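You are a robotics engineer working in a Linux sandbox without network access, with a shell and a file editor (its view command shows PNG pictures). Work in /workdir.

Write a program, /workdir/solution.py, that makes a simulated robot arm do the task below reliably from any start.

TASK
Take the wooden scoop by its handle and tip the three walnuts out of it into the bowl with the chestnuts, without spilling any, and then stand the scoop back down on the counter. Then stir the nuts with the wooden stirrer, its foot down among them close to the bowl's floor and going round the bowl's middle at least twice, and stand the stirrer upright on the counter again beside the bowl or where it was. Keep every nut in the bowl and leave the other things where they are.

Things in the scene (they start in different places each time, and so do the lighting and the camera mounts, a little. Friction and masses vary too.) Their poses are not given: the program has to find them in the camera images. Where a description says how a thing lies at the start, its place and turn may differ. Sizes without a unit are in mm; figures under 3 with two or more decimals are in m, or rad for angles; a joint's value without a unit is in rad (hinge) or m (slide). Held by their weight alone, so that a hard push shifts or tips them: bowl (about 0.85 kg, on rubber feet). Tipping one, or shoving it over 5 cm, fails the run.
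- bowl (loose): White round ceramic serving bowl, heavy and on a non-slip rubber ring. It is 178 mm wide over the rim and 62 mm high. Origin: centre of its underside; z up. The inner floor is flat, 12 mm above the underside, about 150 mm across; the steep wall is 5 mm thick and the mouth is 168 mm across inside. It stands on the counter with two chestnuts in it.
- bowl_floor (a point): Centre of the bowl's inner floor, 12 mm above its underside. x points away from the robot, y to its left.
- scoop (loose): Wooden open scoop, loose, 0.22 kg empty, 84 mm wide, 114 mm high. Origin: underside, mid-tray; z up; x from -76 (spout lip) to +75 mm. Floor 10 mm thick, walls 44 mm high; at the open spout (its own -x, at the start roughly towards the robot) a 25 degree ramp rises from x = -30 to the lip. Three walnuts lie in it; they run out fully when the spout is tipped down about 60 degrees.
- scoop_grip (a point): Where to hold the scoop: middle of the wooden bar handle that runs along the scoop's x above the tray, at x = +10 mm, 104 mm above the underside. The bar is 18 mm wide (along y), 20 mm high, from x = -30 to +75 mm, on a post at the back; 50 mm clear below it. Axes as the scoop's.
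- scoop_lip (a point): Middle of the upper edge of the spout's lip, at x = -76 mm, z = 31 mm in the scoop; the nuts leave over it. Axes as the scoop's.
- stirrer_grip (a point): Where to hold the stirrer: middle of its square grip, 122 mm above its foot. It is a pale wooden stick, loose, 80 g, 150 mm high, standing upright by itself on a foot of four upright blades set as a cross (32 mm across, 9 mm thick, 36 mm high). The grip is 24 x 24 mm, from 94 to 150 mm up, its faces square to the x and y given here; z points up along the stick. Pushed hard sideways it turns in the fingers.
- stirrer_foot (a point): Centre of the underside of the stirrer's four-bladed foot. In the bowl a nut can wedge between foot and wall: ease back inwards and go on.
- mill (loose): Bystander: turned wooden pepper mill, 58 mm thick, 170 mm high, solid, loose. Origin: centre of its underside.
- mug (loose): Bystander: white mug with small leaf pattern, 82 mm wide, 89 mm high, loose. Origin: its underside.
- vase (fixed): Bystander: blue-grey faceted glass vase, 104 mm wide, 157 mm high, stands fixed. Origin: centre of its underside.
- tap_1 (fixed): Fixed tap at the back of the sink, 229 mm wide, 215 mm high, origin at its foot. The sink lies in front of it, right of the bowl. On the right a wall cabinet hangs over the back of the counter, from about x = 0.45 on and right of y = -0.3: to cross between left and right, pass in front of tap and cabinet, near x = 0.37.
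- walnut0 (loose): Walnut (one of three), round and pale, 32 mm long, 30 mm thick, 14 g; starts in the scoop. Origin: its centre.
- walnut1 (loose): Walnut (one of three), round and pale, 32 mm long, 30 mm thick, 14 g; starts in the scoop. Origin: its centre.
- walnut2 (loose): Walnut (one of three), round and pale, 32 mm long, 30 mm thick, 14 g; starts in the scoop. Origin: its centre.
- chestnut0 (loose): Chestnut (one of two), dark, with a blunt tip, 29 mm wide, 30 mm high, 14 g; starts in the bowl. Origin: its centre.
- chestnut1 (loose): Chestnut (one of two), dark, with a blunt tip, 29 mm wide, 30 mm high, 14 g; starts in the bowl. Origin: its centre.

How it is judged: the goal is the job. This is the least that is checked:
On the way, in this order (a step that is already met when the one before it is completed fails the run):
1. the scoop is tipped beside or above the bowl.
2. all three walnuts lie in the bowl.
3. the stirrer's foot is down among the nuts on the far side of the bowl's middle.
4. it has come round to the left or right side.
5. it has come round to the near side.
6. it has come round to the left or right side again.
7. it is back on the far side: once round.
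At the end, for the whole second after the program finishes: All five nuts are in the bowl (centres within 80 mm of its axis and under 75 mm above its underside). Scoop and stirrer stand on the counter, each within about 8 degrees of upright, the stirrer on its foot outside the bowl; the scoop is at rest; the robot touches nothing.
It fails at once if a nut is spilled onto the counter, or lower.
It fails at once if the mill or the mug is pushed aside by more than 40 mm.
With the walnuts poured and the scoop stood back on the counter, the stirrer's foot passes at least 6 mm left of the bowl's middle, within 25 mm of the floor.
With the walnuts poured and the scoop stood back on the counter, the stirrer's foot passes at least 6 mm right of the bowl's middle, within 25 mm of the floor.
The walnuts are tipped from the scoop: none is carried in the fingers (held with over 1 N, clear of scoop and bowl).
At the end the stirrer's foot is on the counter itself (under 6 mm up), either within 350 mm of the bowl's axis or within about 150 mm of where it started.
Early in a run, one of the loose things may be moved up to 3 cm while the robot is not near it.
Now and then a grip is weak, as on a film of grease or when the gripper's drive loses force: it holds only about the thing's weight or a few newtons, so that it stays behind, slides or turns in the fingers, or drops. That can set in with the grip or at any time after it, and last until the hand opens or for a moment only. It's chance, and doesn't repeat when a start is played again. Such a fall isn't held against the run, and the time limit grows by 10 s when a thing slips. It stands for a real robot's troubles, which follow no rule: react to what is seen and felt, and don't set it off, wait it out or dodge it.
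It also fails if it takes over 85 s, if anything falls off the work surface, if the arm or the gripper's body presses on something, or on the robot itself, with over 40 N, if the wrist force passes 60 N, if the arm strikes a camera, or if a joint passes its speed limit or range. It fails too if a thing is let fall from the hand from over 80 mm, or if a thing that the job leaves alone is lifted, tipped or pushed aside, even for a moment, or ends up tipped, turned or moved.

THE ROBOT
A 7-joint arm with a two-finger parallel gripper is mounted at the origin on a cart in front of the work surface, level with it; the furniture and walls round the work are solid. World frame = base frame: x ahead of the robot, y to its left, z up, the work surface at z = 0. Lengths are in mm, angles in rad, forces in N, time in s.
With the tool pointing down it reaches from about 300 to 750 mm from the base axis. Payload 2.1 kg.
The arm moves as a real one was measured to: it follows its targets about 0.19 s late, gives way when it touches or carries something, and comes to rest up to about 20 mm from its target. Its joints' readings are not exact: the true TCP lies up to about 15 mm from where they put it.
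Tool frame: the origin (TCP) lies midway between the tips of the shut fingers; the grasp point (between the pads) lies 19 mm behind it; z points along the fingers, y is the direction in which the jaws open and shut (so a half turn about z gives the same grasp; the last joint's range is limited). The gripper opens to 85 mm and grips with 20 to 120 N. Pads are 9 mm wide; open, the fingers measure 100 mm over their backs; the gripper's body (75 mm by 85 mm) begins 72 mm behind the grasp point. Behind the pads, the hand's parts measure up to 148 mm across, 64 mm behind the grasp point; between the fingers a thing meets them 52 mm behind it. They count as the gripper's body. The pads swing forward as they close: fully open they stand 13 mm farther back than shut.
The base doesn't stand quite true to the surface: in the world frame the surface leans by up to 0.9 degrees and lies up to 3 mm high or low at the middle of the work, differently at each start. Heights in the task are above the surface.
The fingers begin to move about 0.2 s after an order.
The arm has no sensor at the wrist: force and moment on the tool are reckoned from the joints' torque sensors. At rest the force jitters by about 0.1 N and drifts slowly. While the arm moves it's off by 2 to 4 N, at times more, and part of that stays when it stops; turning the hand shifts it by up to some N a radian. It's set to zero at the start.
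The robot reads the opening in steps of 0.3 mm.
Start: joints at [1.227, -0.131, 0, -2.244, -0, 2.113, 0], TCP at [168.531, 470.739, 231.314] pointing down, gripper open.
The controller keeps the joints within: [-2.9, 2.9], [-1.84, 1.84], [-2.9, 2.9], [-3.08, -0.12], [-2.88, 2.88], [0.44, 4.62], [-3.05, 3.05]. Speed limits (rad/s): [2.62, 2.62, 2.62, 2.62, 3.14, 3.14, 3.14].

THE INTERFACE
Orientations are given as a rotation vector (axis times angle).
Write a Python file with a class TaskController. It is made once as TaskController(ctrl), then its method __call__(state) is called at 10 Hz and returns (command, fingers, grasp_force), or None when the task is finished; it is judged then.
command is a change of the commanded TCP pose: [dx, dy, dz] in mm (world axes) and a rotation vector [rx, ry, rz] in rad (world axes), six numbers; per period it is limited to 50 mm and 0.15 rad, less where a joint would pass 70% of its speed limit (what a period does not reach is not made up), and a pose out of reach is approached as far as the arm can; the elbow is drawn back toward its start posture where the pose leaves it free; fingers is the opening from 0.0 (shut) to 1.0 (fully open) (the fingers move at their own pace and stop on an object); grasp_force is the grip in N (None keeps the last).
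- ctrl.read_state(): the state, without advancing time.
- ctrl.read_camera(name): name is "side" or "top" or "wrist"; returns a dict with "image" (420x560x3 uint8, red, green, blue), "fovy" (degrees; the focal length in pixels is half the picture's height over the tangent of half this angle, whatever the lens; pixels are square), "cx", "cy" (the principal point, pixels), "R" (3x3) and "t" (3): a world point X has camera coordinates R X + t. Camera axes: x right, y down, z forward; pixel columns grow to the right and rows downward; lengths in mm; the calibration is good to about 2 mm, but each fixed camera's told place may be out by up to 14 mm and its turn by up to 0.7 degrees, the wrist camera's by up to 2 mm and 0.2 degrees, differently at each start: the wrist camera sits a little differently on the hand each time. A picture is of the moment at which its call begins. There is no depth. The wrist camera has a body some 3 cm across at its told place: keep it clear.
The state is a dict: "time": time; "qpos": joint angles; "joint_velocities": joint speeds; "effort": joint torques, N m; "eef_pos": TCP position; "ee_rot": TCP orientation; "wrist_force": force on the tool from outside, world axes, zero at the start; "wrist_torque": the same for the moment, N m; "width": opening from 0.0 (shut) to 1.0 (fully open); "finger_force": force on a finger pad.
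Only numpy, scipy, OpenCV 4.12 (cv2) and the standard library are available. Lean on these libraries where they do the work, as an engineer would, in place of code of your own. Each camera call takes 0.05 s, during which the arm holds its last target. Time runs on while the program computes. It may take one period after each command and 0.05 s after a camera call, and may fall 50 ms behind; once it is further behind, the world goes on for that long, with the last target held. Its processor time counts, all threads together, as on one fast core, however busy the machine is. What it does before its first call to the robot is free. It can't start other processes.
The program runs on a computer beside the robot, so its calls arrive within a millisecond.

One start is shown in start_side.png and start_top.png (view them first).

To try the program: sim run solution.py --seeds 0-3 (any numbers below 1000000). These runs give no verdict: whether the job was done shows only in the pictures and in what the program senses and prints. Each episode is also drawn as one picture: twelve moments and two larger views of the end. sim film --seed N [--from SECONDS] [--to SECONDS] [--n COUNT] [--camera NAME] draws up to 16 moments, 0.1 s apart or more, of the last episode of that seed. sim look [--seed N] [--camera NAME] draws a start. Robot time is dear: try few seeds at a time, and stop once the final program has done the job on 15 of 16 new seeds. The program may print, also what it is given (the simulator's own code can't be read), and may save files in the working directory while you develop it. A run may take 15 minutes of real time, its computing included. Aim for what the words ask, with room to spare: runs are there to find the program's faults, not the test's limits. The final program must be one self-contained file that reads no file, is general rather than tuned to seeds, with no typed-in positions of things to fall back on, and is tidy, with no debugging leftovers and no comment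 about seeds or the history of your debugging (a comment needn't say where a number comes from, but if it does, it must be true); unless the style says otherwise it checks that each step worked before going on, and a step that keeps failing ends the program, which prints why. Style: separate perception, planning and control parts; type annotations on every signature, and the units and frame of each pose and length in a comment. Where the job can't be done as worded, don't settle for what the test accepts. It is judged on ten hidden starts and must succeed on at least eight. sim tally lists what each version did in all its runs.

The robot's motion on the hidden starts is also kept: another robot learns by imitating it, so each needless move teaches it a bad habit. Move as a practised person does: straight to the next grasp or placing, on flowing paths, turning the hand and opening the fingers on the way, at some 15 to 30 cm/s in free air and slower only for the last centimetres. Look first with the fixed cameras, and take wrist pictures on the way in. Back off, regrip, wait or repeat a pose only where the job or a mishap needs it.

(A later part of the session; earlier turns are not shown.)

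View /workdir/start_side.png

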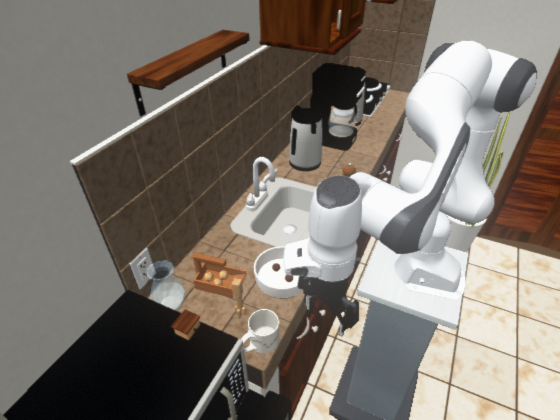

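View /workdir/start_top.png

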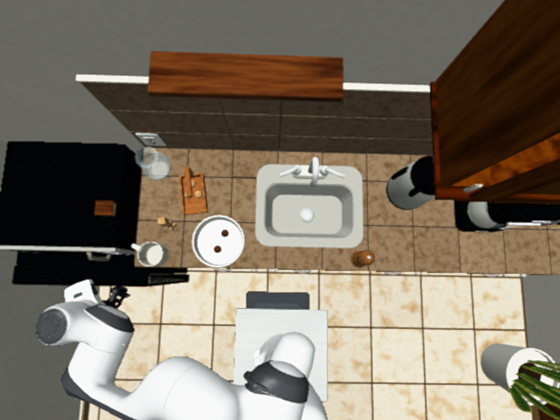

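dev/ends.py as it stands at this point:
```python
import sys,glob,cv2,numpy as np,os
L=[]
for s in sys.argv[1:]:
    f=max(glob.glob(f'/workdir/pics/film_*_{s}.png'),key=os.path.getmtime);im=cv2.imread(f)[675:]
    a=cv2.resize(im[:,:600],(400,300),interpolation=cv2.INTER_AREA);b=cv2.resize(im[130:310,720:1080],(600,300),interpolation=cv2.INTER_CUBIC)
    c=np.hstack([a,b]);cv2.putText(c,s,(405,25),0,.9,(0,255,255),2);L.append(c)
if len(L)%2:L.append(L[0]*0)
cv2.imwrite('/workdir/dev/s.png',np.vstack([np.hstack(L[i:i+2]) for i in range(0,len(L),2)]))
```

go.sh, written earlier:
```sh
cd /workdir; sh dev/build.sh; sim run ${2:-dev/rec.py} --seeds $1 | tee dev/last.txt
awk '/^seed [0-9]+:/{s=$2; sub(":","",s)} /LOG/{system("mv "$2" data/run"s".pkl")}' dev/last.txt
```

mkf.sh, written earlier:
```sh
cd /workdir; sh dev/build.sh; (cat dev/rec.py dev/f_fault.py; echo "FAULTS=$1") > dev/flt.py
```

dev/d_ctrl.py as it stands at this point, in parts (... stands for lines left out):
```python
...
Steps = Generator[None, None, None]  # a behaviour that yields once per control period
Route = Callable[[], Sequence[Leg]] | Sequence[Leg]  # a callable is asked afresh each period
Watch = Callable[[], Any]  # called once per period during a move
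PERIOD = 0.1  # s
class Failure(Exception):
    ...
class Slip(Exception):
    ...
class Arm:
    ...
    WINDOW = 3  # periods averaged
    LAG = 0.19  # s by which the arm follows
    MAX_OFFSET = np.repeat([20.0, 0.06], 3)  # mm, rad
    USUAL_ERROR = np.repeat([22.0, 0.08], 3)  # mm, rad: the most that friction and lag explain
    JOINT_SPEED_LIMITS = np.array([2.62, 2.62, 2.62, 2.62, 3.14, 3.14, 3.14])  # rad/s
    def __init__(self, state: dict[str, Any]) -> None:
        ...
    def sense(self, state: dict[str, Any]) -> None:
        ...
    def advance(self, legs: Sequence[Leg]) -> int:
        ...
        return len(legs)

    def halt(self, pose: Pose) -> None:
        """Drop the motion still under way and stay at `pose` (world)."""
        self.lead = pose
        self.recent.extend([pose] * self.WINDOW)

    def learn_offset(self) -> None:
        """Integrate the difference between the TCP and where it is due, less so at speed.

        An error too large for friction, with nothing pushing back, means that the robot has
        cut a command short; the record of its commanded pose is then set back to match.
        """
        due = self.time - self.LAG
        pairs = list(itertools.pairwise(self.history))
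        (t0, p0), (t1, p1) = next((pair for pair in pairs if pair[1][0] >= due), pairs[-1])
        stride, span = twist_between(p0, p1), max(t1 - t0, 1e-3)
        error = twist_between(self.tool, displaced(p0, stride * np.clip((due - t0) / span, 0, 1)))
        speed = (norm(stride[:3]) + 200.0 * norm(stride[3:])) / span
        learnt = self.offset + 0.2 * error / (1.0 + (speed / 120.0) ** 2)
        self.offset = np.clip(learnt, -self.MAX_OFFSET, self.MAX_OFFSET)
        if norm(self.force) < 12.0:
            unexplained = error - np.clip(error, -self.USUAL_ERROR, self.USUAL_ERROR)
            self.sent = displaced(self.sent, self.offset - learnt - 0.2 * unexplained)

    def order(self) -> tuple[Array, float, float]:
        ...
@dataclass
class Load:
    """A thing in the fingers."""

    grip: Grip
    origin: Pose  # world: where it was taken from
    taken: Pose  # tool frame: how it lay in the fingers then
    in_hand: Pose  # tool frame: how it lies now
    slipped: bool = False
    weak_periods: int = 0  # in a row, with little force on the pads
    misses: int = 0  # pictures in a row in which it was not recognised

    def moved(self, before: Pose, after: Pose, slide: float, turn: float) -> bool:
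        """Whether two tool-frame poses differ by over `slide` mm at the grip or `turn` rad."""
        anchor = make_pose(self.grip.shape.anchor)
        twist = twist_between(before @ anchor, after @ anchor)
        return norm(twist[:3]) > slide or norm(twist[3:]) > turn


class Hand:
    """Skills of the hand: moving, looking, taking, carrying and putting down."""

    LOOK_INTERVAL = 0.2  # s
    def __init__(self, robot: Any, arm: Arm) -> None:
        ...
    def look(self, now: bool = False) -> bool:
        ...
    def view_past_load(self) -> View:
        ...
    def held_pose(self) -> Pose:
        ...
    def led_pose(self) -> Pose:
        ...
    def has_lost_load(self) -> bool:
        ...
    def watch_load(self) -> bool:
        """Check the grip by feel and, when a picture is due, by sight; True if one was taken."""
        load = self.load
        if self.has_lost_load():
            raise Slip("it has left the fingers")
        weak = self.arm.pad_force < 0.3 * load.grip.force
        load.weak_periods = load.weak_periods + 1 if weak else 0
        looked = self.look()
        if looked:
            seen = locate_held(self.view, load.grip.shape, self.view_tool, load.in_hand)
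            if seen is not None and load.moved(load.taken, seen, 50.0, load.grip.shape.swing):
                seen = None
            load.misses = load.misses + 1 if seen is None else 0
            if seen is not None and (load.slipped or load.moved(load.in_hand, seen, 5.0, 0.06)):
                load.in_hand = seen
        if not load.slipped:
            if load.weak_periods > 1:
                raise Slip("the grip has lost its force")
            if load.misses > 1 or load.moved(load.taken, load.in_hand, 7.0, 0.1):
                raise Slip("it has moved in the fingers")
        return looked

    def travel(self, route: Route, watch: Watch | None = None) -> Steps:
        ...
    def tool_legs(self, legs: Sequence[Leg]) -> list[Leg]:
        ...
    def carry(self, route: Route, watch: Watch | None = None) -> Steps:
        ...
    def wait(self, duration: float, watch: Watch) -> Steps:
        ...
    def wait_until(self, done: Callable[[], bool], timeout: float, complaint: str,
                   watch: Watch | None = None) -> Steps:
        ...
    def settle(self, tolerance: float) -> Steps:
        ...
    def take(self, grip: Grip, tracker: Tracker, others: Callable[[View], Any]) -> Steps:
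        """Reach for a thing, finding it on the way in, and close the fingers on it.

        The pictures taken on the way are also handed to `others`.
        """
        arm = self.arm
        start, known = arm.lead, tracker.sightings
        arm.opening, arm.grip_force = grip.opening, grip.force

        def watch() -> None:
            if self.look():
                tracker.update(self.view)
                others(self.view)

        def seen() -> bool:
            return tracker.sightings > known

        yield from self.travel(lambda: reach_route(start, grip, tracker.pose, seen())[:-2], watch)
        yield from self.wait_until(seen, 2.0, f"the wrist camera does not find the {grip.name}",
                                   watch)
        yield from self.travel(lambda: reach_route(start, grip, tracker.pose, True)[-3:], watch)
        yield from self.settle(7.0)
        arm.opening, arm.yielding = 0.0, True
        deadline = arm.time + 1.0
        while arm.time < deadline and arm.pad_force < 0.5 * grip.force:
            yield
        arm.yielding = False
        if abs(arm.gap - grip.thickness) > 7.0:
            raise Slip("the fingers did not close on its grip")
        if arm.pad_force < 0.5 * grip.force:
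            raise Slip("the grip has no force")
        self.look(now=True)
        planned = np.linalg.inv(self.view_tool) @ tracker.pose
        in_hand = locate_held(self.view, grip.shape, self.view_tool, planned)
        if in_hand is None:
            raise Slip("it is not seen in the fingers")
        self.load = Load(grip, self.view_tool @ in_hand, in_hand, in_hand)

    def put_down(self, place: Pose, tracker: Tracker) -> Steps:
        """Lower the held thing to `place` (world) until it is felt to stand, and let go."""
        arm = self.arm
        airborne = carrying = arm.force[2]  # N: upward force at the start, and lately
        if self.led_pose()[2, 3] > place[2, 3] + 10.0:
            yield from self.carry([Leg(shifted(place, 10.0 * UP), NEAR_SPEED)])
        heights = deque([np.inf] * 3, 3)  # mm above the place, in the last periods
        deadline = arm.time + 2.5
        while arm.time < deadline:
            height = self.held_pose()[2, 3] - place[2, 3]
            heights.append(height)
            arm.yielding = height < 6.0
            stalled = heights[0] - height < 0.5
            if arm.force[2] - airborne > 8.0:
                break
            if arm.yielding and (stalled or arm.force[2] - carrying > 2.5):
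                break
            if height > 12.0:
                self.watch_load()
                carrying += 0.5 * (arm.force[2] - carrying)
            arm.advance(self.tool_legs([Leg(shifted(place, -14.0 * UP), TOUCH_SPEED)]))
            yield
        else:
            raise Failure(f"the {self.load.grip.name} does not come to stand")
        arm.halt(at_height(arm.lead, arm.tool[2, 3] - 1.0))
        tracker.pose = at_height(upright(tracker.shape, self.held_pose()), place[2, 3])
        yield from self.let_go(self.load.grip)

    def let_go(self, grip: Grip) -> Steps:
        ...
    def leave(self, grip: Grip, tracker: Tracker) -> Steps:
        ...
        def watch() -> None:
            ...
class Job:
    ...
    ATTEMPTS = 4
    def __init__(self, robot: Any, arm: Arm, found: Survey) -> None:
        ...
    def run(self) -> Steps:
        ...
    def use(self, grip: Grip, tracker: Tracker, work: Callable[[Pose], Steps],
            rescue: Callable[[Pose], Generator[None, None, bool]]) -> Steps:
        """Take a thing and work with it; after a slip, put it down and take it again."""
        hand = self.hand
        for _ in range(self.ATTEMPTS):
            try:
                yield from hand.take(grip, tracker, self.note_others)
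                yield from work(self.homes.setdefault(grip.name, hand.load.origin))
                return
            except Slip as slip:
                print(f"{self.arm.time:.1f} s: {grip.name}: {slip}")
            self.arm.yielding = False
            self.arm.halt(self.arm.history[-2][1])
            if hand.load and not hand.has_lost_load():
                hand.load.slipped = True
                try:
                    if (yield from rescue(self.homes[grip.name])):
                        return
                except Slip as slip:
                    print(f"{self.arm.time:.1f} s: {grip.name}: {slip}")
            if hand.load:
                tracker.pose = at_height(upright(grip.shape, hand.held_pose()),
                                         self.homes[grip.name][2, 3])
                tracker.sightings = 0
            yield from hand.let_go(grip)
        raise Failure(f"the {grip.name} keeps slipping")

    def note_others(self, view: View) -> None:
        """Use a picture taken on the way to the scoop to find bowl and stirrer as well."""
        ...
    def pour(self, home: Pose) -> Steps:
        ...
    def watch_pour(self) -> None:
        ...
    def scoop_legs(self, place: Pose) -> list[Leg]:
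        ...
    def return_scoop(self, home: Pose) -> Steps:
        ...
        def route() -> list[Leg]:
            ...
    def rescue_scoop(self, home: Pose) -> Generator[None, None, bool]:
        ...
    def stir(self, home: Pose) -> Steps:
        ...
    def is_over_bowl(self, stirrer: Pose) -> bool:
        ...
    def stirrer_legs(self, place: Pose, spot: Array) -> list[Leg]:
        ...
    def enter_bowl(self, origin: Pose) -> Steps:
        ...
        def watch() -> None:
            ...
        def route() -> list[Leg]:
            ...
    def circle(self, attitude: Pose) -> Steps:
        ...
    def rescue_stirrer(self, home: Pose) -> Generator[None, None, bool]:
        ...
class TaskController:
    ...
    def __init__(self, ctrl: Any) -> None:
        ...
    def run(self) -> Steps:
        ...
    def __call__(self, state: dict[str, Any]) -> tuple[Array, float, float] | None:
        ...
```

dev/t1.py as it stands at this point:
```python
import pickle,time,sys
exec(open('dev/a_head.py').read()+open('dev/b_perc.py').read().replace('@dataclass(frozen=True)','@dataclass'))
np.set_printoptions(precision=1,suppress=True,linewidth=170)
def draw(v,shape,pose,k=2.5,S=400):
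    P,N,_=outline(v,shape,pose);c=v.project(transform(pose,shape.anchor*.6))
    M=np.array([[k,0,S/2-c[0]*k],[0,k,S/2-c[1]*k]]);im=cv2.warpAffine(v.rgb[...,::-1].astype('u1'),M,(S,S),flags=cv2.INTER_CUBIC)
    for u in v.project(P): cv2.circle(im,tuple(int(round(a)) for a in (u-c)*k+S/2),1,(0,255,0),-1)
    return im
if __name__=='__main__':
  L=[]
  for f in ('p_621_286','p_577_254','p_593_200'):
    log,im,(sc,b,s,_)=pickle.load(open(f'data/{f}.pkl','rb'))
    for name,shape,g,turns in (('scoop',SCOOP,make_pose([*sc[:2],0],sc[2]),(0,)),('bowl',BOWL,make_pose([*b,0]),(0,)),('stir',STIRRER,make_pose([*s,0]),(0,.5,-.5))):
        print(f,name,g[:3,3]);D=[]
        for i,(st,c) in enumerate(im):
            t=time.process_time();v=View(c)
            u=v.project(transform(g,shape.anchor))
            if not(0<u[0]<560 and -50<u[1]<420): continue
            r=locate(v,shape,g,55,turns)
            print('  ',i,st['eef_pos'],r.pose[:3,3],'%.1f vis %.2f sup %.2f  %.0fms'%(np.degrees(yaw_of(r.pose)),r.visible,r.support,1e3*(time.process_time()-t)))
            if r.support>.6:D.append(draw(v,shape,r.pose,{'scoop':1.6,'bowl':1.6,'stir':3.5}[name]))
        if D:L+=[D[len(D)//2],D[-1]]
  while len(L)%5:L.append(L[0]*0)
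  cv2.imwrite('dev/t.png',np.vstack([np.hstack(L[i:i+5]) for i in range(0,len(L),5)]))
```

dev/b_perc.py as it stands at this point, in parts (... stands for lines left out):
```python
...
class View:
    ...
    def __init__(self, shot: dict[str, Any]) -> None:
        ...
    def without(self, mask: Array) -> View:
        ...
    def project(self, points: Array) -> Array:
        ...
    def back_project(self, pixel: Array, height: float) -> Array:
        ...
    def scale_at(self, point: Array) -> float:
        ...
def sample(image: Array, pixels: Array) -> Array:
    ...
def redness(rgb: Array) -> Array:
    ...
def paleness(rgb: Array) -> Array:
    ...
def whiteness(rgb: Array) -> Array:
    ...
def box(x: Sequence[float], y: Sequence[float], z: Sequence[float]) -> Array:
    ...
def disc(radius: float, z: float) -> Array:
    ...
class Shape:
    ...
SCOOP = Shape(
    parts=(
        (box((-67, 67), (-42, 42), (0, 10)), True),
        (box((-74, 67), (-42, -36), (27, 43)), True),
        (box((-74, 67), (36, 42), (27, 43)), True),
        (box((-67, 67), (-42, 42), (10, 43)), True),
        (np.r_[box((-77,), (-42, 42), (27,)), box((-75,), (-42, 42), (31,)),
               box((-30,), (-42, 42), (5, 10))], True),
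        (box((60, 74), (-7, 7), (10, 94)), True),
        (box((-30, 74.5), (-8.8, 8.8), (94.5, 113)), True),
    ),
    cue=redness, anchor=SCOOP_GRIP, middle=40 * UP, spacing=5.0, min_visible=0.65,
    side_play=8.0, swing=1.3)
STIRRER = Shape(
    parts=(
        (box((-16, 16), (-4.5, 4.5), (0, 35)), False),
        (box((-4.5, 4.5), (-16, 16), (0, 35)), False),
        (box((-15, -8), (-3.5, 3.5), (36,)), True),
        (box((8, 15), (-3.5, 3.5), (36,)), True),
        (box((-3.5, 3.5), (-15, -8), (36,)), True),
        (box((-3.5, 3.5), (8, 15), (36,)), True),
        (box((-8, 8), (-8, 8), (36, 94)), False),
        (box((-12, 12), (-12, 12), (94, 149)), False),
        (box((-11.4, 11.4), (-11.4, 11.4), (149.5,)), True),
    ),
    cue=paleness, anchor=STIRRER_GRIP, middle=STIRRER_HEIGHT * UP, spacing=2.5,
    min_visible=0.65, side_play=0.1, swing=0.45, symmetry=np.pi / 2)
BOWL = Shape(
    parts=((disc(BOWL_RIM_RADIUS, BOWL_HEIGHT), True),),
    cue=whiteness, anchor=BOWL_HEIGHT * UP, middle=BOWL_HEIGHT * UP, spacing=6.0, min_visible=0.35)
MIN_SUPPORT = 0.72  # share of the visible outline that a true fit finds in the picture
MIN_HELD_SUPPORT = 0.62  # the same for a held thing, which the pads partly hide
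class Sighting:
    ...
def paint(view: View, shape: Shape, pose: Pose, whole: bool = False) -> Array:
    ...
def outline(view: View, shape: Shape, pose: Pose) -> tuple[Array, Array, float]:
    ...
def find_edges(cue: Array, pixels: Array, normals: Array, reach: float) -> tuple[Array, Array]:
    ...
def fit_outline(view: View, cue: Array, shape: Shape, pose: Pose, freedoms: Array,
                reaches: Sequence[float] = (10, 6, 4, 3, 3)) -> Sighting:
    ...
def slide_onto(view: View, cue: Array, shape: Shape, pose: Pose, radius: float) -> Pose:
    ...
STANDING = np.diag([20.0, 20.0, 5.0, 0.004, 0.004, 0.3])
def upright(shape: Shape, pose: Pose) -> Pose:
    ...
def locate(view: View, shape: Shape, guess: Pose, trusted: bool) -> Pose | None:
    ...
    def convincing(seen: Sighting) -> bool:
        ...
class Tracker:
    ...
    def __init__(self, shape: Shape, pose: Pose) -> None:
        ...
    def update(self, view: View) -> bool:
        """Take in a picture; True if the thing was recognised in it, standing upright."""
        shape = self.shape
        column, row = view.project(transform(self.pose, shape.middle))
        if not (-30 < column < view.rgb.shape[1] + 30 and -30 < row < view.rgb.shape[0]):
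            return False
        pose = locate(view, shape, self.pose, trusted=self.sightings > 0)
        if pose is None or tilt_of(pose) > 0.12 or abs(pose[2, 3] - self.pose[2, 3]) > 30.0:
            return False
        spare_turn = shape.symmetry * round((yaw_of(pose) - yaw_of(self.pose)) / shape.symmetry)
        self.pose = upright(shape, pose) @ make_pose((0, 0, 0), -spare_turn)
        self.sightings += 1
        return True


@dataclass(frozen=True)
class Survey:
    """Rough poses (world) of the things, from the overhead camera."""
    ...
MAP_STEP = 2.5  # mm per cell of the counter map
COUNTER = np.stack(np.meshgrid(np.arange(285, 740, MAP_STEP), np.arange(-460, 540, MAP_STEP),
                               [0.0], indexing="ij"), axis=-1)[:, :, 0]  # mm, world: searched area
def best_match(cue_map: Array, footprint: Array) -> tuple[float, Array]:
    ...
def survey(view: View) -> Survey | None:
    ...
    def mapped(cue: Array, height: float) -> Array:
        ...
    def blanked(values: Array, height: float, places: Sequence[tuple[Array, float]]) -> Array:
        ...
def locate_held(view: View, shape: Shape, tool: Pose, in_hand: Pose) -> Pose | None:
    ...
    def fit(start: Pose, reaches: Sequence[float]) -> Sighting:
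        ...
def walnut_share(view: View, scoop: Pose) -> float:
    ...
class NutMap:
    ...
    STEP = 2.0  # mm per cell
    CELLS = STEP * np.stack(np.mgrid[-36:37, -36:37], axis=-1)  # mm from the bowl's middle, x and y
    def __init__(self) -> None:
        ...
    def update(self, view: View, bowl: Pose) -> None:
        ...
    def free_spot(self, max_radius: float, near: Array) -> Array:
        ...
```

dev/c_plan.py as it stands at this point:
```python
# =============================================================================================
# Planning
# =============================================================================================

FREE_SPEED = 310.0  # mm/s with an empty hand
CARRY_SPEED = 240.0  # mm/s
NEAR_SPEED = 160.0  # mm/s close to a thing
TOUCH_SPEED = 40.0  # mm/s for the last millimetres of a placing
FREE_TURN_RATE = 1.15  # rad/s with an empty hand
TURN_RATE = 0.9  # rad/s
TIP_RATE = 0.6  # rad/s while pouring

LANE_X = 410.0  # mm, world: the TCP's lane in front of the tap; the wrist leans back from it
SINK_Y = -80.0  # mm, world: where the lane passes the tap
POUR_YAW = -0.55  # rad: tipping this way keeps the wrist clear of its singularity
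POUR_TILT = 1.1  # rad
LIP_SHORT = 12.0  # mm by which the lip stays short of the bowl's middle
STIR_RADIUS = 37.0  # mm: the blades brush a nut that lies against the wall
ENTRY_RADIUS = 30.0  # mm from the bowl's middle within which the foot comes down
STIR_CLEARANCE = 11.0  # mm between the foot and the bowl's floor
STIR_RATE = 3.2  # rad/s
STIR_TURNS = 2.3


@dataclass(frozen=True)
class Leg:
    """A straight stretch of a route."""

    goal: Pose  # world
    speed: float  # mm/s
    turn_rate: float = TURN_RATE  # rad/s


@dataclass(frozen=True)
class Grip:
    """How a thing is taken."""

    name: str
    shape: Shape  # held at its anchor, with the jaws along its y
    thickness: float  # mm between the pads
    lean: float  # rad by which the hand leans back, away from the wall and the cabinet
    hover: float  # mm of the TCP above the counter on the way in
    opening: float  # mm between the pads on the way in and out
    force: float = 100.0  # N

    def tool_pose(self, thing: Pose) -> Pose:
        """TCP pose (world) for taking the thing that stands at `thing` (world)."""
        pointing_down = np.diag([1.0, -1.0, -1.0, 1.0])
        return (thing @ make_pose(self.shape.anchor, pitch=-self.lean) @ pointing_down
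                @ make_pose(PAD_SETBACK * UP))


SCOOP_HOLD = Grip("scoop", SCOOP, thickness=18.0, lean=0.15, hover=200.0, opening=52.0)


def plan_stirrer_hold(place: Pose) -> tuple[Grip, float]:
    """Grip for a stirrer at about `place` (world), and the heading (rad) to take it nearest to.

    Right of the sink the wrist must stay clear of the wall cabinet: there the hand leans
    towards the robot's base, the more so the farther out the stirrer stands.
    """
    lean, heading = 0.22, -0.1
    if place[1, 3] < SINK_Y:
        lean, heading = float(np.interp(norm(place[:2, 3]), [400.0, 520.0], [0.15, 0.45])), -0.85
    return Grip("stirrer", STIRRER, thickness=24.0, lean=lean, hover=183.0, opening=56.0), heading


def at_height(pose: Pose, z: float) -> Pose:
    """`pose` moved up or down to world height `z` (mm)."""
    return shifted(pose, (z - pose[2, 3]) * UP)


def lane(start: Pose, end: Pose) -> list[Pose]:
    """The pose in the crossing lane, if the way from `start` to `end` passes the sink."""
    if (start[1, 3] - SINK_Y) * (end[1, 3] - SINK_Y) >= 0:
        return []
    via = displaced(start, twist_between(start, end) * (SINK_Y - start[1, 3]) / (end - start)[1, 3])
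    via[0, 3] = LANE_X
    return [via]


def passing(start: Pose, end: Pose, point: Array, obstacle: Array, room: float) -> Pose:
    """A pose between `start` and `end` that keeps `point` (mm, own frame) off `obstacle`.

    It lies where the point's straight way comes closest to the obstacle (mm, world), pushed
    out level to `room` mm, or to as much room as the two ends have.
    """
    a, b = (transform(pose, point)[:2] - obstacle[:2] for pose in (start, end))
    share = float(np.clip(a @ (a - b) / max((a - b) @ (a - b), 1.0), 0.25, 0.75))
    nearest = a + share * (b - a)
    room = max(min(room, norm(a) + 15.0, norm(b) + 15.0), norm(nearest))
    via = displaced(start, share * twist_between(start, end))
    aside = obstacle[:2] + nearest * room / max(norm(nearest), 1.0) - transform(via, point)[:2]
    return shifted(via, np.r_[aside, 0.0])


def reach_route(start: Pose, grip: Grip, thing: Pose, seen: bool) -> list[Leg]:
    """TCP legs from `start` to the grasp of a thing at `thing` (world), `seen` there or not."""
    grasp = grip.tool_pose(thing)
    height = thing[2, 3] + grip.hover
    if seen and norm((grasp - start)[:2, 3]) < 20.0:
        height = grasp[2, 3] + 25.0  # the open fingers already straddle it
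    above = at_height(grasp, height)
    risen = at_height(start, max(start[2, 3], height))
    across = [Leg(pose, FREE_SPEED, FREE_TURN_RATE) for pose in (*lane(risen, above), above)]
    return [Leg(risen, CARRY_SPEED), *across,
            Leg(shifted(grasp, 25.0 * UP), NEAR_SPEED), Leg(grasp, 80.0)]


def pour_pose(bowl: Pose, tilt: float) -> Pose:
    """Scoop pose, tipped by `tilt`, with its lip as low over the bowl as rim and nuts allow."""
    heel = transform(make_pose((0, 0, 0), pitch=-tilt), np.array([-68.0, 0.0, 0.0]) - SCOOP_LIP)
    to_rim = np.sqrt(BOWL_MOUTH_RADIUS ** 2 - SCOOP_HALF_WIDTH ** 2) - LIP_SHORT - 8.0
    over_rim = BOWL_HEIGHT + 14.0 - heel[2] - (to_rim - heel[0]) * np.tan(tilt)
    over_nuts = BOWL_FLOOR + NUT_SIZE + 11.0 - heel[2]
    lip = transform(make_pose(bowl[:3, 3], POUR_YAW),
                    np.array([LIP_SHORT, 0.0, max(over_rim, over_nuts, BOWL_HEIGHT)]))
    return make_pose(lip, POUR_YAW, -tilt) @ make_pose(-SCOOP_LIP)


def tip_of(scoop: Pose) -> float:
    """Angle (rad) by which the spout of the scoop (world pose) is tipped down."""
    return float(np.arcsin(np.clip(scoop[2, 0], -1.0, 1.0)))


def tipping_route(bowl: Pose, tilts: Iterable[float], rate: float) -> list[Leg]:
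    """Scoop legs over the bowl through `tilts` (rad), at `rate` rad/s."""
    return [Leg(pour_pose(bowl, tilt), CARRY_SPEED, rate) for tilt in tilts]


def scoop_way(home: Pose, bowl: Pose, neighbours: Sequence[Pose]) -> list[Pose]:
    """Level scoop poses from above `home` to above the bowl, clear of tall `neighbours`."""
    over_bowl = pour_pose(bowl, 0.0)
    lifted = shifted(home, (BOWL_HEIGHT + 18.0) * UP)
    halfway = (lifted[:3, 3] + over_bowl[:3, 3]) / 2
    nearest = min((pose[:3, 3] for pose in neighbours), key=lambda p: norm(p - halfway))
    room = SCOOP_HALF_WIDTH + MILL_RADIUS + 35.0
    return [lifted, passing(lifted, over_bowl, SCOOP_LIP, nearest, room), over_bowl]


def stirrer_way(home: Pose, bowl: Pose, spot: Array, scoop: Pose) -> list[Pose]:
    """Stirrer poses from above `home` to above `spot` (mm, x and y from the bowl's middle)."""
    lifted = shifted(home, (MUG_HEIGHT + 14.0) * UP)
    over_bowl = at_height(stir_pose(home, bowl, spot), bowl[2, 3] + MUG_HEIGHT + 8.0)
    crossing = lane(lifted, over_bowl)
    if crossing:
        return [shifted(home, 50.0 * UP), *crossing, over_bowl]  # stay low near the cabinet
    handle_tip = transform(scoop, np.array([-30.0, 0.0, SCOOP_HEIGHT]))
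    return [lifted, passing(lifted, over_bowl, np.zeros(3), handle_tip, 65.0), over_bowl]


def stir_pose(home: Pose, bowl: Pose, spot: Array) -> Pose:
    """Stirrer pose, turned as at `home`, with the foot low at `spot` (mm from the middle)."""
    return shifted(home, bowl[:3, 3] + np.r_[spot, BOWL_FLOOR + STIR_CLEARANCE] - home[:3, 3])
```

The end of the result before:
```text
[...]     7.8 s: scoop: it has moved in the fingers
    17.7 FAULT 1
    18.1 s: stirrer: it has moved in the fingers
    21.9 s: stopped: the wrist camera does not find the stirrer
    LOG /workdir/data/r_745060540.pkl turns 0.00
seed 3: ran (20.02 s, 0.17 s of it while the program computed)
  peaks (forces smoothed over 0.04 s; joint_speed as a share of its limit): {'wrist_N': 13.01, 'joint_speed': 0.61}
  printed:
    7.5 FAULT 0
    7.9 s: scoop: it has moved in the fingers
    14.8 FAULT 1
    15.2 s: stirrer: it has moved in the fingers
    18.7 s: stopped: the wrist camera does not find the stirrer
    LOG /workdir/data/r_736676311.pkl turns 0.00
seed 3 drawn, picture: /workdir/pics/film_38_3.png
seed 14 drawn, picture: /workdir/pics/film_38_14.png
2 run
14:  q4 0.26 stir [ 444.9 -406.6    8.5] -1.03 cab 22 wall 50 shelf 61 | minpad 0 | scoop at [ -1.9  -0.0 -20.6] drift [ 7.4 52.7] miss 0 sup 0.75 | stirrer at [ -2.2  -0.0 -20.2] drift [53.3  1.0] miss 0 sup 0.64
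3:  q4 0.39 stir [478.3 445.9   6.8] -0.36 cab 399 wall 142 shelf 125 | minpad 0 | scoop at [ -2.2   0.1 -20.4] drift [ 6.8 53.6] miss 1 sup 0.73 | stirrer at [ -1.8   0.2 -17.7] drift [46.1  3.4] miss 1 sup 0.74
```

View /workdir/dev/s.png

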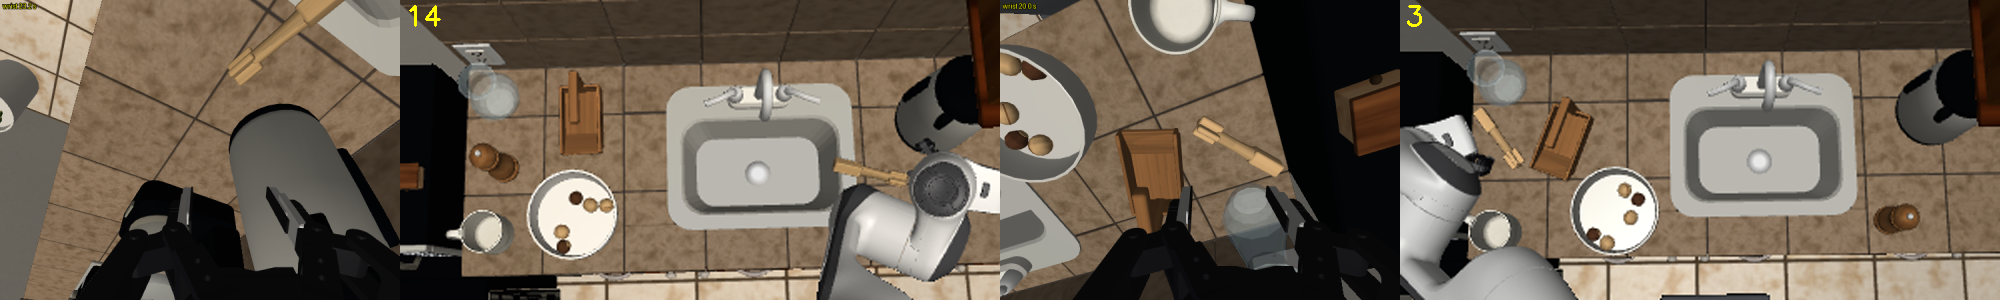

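```bash
cd /workdir; OMP_NUM_THREADS=1 python3 dev/show.py "table(14,17.5,19.6);held(14,17,20);table(3,14.6,16.8);held(3,14,17);frames(14,17.7,19.6,8);import shutil;shutil.copy('dev/t.png','dev/s.png');frames(3,14.8,16.7,8);cv2.imwrite('dev/t.png',np.vstack([cv2.imread('dev/s.png'),cv2.imread('dev/t.png')]))"
```

View /workdir/dev/t.png

```text
17.56 /enter_bowl/carry/travel [ 453.9 -412.6  113.3] off [-1.5 -2.7  6.8] F [0.7 1.0 0.7] w21.8 f98 qd0.0 c28 obj [ 448.6 -407.0    8.5] tilt 2
17.71 /enter_bowl/carry/travel [ 454.0 -412.6  113.3] off [-1.8 -2.3  6.8] F [0.6 1.5 0.4] w21.8 f98 qd0.0 c1 obj [ 448.7 -407.1    8.5] tilt 2
17.81 /enter_bowl/carry/travel [ 454.1 -412.7  113.8] off [-2.2 -2.1  7.6] F [ 0.0  1.6 -1.6] w21.8 f98 qd0.0 c22 obj [ 449.0 -407.2    9.0] tilt 2
17.96 /enter_bowl/carry/travel [ 457.9 -412.7  122.8] off [-2.5 -1.9  8.2] F [-0.7  0.0 -1.0] w24.1 f98 qd0.2 c0 obj [ 454.4 -407.4   17.9] tilt 2
18.06 er/put_down/carry/travel [ 460.3 -410.4  134.6] off [-3.1 -1.2  9.1] F [ 0.2 -1.5 -1.5] w24.4 f98 qd0.4 c82 obj [ 455.0 -407.7   11.4] tilt 3
18.21 er/put_down/carry/travel [ 463.1 -394.2  157.0] off [-3.6 -0.7  9.4] F [ 0.8  1.2 -0.1] w24.4 f98 qd0.5 c0 obj [ 457.1 -392.4   33.8] tilt 3
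18.31 rescue_stirrer/put_down  [ 463.0 -389.0  166.7] off [-4.0 -0.7  9.0] F [-0.3  1.9  0.6] w24.4 f98 qd0.1 c85 obj [ 454.4 -406.4   15.7] tilt 11
18.46 rescue_stirrer/put_down  [ 454.1 -397.1  162.2] off [-4.0 -0.7  9.0] F [ 0.8  0.1 -0.8] w24.4 f0 qd0.2 c1 obj [ 444.1 -413.3   11.1] tilt 11
18.56 rescue_stirrer/put_down  [ 448.8 -400.9  154.2] off [-4.0 -0.7  9.0] F [ 1.3  1.2 -1.2] w24.4 f0 qd1.1 c0 obj [ 438.3 -413.4    2.8] tilt 9
18.66 rescue_stirrer/put_down  [ 446.9 -404.3  148.0] off [-4.0 -0.7  9.0] F [ 0.3  0.5 -1.3] w11.1 f0 qd1.5 c0 obj [ 437.3 -410.8   -3.8] tilt 7
18.76 rescue_stirrer/put_down  [ 448.8 -409.1  146.6] off [-4.0 -0.7  9.0] F [ 0.0  0.3 -0.5] w0.0 f0 qd1.3 c0 obj [ 442.1 -410.2   -5.6] tilt 5
18.86 rescue_stirrer/put_down  [ 450.0 -414.1  147.3] off [-4.0 -0.7  9.0] F [-0.0  0.3 -0.5] w0.0 f0 qd0.6 c0 obj [ 445.1 -412.0   -4.9] tilt 4
18.96 t_down/let_go/wait_until [ 450.6 -416.8  148.5] off [-4.0 -0.7  9.0] F [-0.0  0.2 -0.2] w0.0 f0 qd0.1 c1 
19.06 t_down/let_go/wait_until [ 451.7 -416.5  149.1] off [-4.0 -0.7  9.0] F [-0.0  0.5 -0.4] w0.0 f0 qd0.0 c0 
19.16 t_down/let_go/wait_until [ 452.9 -415.1  149.0] off [-4.0 -0.7  9.0] F [ 0.4  0.6 -0.5] w0.0 f0 qd0.0 c0 
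19.26 t_down/let_go/wait_until [ 453.6 -414.3  148.9] off [-4.0 -0.7  9.0] F [ 0.5  0.8 -0.6] w13.3 f0 qd0.0 c0 
19.36 take/travel              [ 453.7 -414.0  148.9] off [-3.8 -0.7  8.7] F [ 0.4  0.8 -0.4] w28.2 f0 qd0.0 c34 
19.51 take/travel              [ 453.4 -414.4  148.9] off [-3.6 -0.6  8.5] F [ 0.4  0.9 -0.5] w50.6 f0 qd0.0 c0 
17.81 stirrer [ -2.4  -0.0 -19.9] [-0.5  0.2  0.3] vis 0.89 sup 0.75 
18.06 stirrer [-9.6  1.0 -3.5] [-0.7 -0.3 -0.4] vis 1.00 sup 0.82 
18.31 stirrer [-24.2  -1.5  28.3] [-0.3  0.6  0.2] vis 1.00 sup 0.64 
14.67 /enter_bowl/carry/travel [477.9 438.7 111.8] off [3.1 3.4 2.2] F [-1.4 -1.4 -2.8] w21.8 f98 qd0.1 c20 obj [477.3 439.0   6.8] tilt 2
14.82 /enter_bowl/carry/travel [478.0 438.6 111.7] off [2.7 3.1 1.9] F [-1.4 -1.1 -2.2] w21.8 f98 qd0.0 c0 obj [477.5 438.7   6.7] tilt 2
14.92 /enter_bowl/carry/travel [478.3 438.9 112.2] off [2.2 2.8 2.4] F [-1.5 -1.4 -3.7] w21.8 f98 qd0.0 c20 obj [478.0 438.9   7.2] tilt 3
15.07 /enter_bowl/carry/travel [482.4 442.2 122.0] off [1.9 2.6 3.0] F [-1.5 -2.4 -3.2] w24.1 f98 qd0.1 c2 obj [483.4 443.4  17.0] tilt 3
15.17 er/put_down/carry/travel [484.7 442.9 137.9] off [1.4 2.3 3.7] F [ 0.2 -1.8 -3.2] w24.4 f98 qd0.5 c87 obj [485.0 442.0   7.9] tilt 2
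15.32 er/put_down/carry/travel [485.9 441.7 175.6] off [1.1 2.1 4.1] F [-0.6 -1.2  0.9] w24.4 f98 qd0.4 c0 obj [486.9 440.8  45.7] tilt 3
15.42 rescue_stirrer/put_down  [486.2 442.3 189.6] off [0.7 1.8 3.4] F [ 0.3 -2.7  1.8] w24.4 f98 qd0.1 c79 obj [488.5 442.6  59.7] tilt 3
15.57 rescue_stirrer/put_down  [481.2 439.2 177.6] off [0.2 1.8 1.8] F [ 0.1 -3.0 -1.5] w24.4 f0 qd0.1 c2 obj [482.2 437.8  47.6] tilt 3
15.67 rescue_stirrer/put_down  [479.2 438.9 164.3] off [0.0 1.8 0.9] F [ 1.3 -1.3 -0.1] w24.4 f0 qd0.2 c25 obj [476.6 445.2  23.9] tilt 2
15.82 t_down/let_go/wait_until [481.7 443.3 158.2] off [-0.7  1.1 -1.0] F [ 1.0 -2.9  8.3] w3.8 f11 qd0.1 c0 
15.92 t_down/let_go/wait_until [481.7 443.4 158.3] off [-1.4  0.4 -3.8] F [ 1.2 -3.0  7.7] w0.3 f12 qd0.2 c0 
16.02 t_down/let_go/wait_until [480.6 442.9 158.8] off [-1.6  0.3 -4.4] F [ 1.1 -2.9  2.0] w0.0 f6 qd0.3 c0 
16.12 t_down/let_go/wait_until [477.1 443.2 159.1] off [-1.8 -0.5 -4.8] F [ 0.0 -2.5  3.0] w13.6 f2 qd0.1 c0 
16.22 take/travel              [474.3 444.6 158.7] off [-1.3 -1.5 -5.0] F [-0.2 -2.2  1.9] w28.5 f1 qd0.1 c32 
16.37 take/travel              [473.0 443.2 156.0] off [-0.7 -2.3 -4.8] F [-0.0 -2.3  0.3] w51.0 f1 qd0.0 c0 
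16.47 take/travel              [473.2 441.1 155.3] off [-0.3 -2.5 -3.7] F [-0.6 -2.7 -0.1] w56.0 f0 qd0.1 c47 
16.62 take/wait_until          [475.5 440.2 160.7] off [-0.2 -2.5 -2.9] F [-0.8 -2.1 -1.7] w56.0 f0 qd0.1 c0 
16.72 take/wait_until          [478.6 442.1 166.7] off [-0.4 -2.7 -1.8] F [-0.6 -2.7 -1.8] w56.0 f0 qd0.4 c42 
14.92 stirrer [ -1.8   0.4 -18.2] [-0.0 -0.2  0.2] vis 0.89 sup 0.74 
15.17 stirrer [-7.1  0.8  5.3] [-0.5 -0.5 -3.4] vis 1.00 sup 0.90 
15.42 stirrer None
15.67 stirrer [-10.4  -2.4  27.5] [ 1.2 -0.4  1.4] vis 1.00 sup 0.74
```

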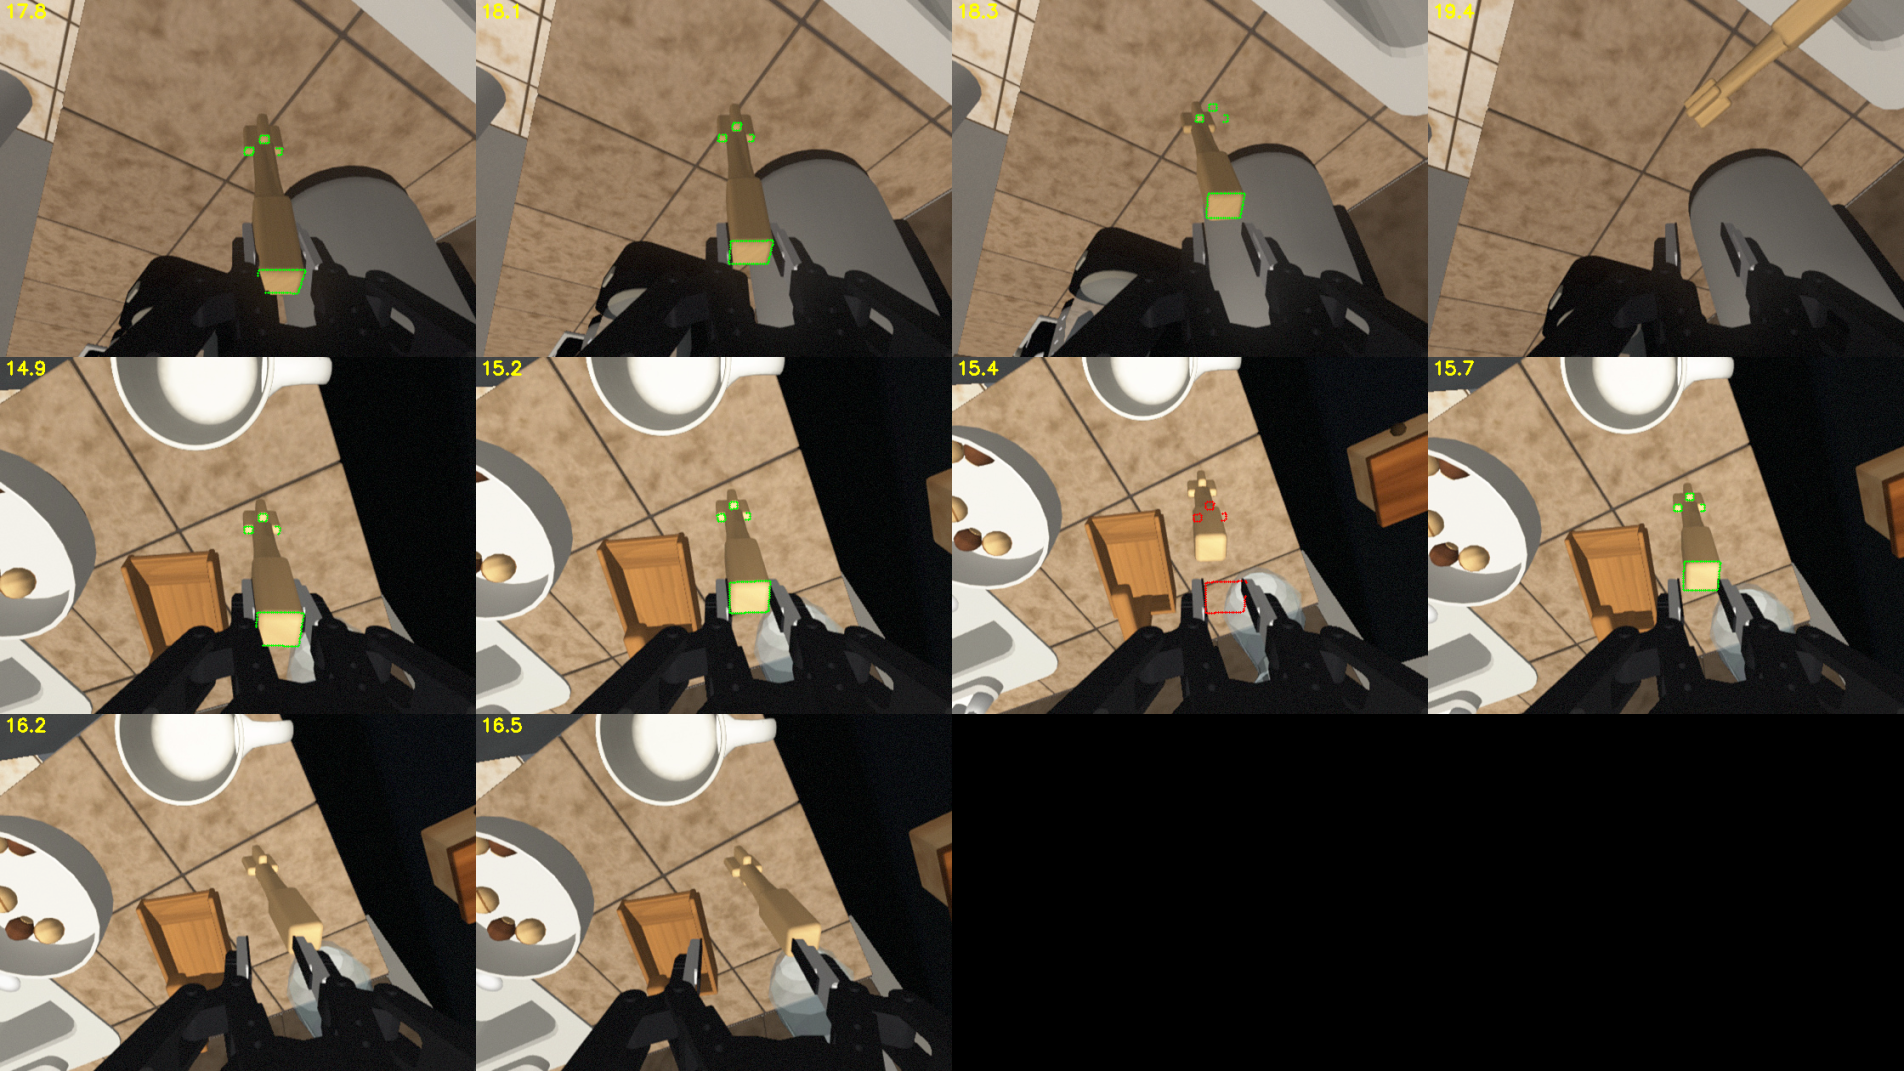

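```bash
cd /workdir; python3 - <<'E'
def rep(s,a,b):
    assert a in s,a
    return s.replace(a,b)
s=open('dev/d_ctrl.py').read()
s=rep(s,"    in_hand: Pose  # tool frame: how it lies now\n","    in_hand: Pose  # tool frame: how it lies now\n    last_seen: Pose  # world\n")
s=rep(s,"        self.load = Load(grip, self.view_tool @ in_hand, in_hand, in_hand)\n","""        origin = self.view_tool @ in_hand
        self.load = Load(grip, origin, in_hand, in_hand, origin)
        yield from self.carry([Leg(shifted(origin, 20.0 * UP), LIFT_OFF_SPEED)])
""")
s=rep(s,"finding it on the way in, and close the fingers on it.","finding it on the way in, grip it and ease it off its place.")
s=rep(s,"""            if seen is not None and (load.slipped or load.moved(load.in_hand, seen, 5.0, 0.06)):
                load.in_hand = seen
""","""            if seen is not None:
                load.last_seen = self.view_tool @ seen
                if load.slipped or load.moved(load.in_hand, seen, 5.0, 0.06):
                    load.in_hand = seen
""")
s=rep(s,"        return norm(twist[:3]) > slide or norm(twist[3:]) > turn\n","""        return norm(twist[:3]) > slide or norm(twist[3:]) > turn

    def stayed_behind(self) -> bool:
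        \"\"\"Whether the pads have slid along it while it still stands where it was taken.\"\"\"
        return (self.moved(self.taken, self.in_hand, 5.0, np.inf)
                and norm((self.last_seen - self.origin)[:3, 3]) < 12.0)
""")
s=rep(s,"            if arm.force[2] - airborne > 8.0:","            if arm.force[2] - airborne > 8.0 or self.has_lost_load():")
a=s.index("                yield from work(self.homes.setdefault");b=s.index("        raise Failure(f\"the {grip.name} keeps")
s=s[:a]+'''                yield from work(self.homes.setdefault(grip.name, hand.load.origin))
                return
            except Slip as slip:
                print(f"{self.arm.time:.1f} s: {grip.name}: {slip}")
            self.arm.yielding = False
            self.arm.brake()
            load = hand.load
            if load:
                home = self.homes.setdefault(grip.name, load.origin)
                load.slipped = True
                try:
                    if not load.stayed_behind():
                        yield from hand.wait(0.35, hand.watch_load)
                    if not load.stayed_behind():
                        if (yield from rescue(home)):
                            return
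                        continue
                except Slip as slip:
                    print(f"{self.arm.time:.1f} s: {grip.name}: {slip}")
                tracker.lose(at_height(load.last_seen, home[2, 3]))
            yield from hand.let_go(grip)
'''+s[b:]
s=rep(s,"    def learn_offset","""    def brake(self) -> None:
        \"\"\"Stop where the arm is about to be.\"\"\"
        self.halt(self.history[-2][1])

    def learn_offset""")
open('dev/d_ctrl.py','w').write(s)
s=open('dev/b_perc.py').read()
s=rep(s,"        self.sightings += 1\n        return True\n","""        self.sightings += 1
        return True

    def lose(self, guess: Pose) -> None:
        \"\"\"Start the search afresh round `guess` (world).\"\"\"
        self.pose, self.sightings = make_pose(guess[:3, 3], yaw_of(guess)), 0
""")
open('dev/b_perc.py','w').write(s)
s=open('dev/c_plan.py').read()
s=rep(s,"TOUCH_SPEED =","LIFT_OFF_SPEED = 80.0  # mm/s for the first centimetres of a lift\nTOUCH_SPEED =")
s=rep(s,"shifted(home, 50.0 * UP), *crossing","shifted(home, 70.0 * UP), *crossing")
open('dev/c_plan.py','w').write(s)
E
sh dev/mkf.sh "[('scoop',lambda j,t:t>0,18.3,.9),('stirrer',lambda j,t:t>0,24.3,.9)];GREASE=True"; sh dev/go.sh 14,3 dev/flt.py; OMP_NUM_THREADS=1 python3 dev/an.py 14 3
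sh dev/mkf.sh "[('scoop',lambda j,t:t>.9,17.75,9),('stirrer',lambda j,t:j.turns_stirred>1.2,24.2,.5)];GREASE=True"; sh dev/go.sh 15 dev/flt.py;  python3 dev/ends.py 14 3 15
```

View /workdir/dev/s.png

```text
seed 14: ran (40.35 s, 0.1 s of it while the program computed)
  peaks (forces smoothed over 0.04 s; joint_speed as a share of its limit): {'wrist_N': 4.48, 'joint_speed': 0.47}
  printed:
    4.2 FAULT 0
    4.8 s: scoop: it has moved in the fingers
    20.1 FAULT 1
    20.7 s: stirrer: it has moved in the fingers
    LOG /workdir/data/r_894214921.pkl turns 2.32
seed 3: ran (37.45 s)
  peaks (forces smoothed over 0.04 s; joint_speed as a share of its limit): {'wrist_N': 5.58, 'joint_speed': 0.48}
  printed:
    3.8 FAULT 0
    4.5 s: scoop: it has moved in the fingers
    17.6 FAULT 1
    18.2 s: stirrer: it has moved in the fingers
    20.1 s: stirrer: the grip has lost its force
    LOG /workdir/data/r_897590231.pkl turns 2.33
seed 3 drawn, picture: /workdir/pics/film_40_3.png
seed 14 drawn, picture: /workdir/pics/film_40_14.png
2 run
14: r 21..43 (33) z 4..14 dF 4.5 Fz 0.1 | q4 0.27 stir [ 448.3 -401.2    9.5] -1.02 cab 29 wall 49 shelf 61 | minpad 98 | scoop at [ -1.9  -0.0 -20.6] drift [21.3  1.4] miss 0 sup 0.89 | stirrer at [ -1.0   0.0 -20.1] drift [27.1  3.4] miss 0 sup 0.73
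3: r 18..40 (33) z 5..15 dF 5.2 Fz -0.6 | q4 0.32 stir [472.2 442.2   8.4] -0.48 cab 400 wall 142 shelf 129 | minpad 24 | scoop at [ -2.1   0.2 -19.8] drift [20.6  3.2] miss 0 sup 0.89 | stirrer at [ -1.4   0.1 -17.5] drift [26.1  3.5] miss 0 sup 0.73
seed 15: ran (44.55 s)
  peaks (forces smoothed over 0.04 s; joint_speed as a share of its limit): {'wrist_N': 6.05, 'joint_speed': 0.53}
  printed:
    5.2 FAULT 0
    7.0 s: scoop: it has moved in the fingers
    32.0 FAULT 1
    32.6 s: stirrer: it has moved in the fingers
    LOG /workdir/data/r_45967362.pkl turns 2.35
seed 15 drawn, picture: /workdir/pics/film_41_15.png
1 run
```

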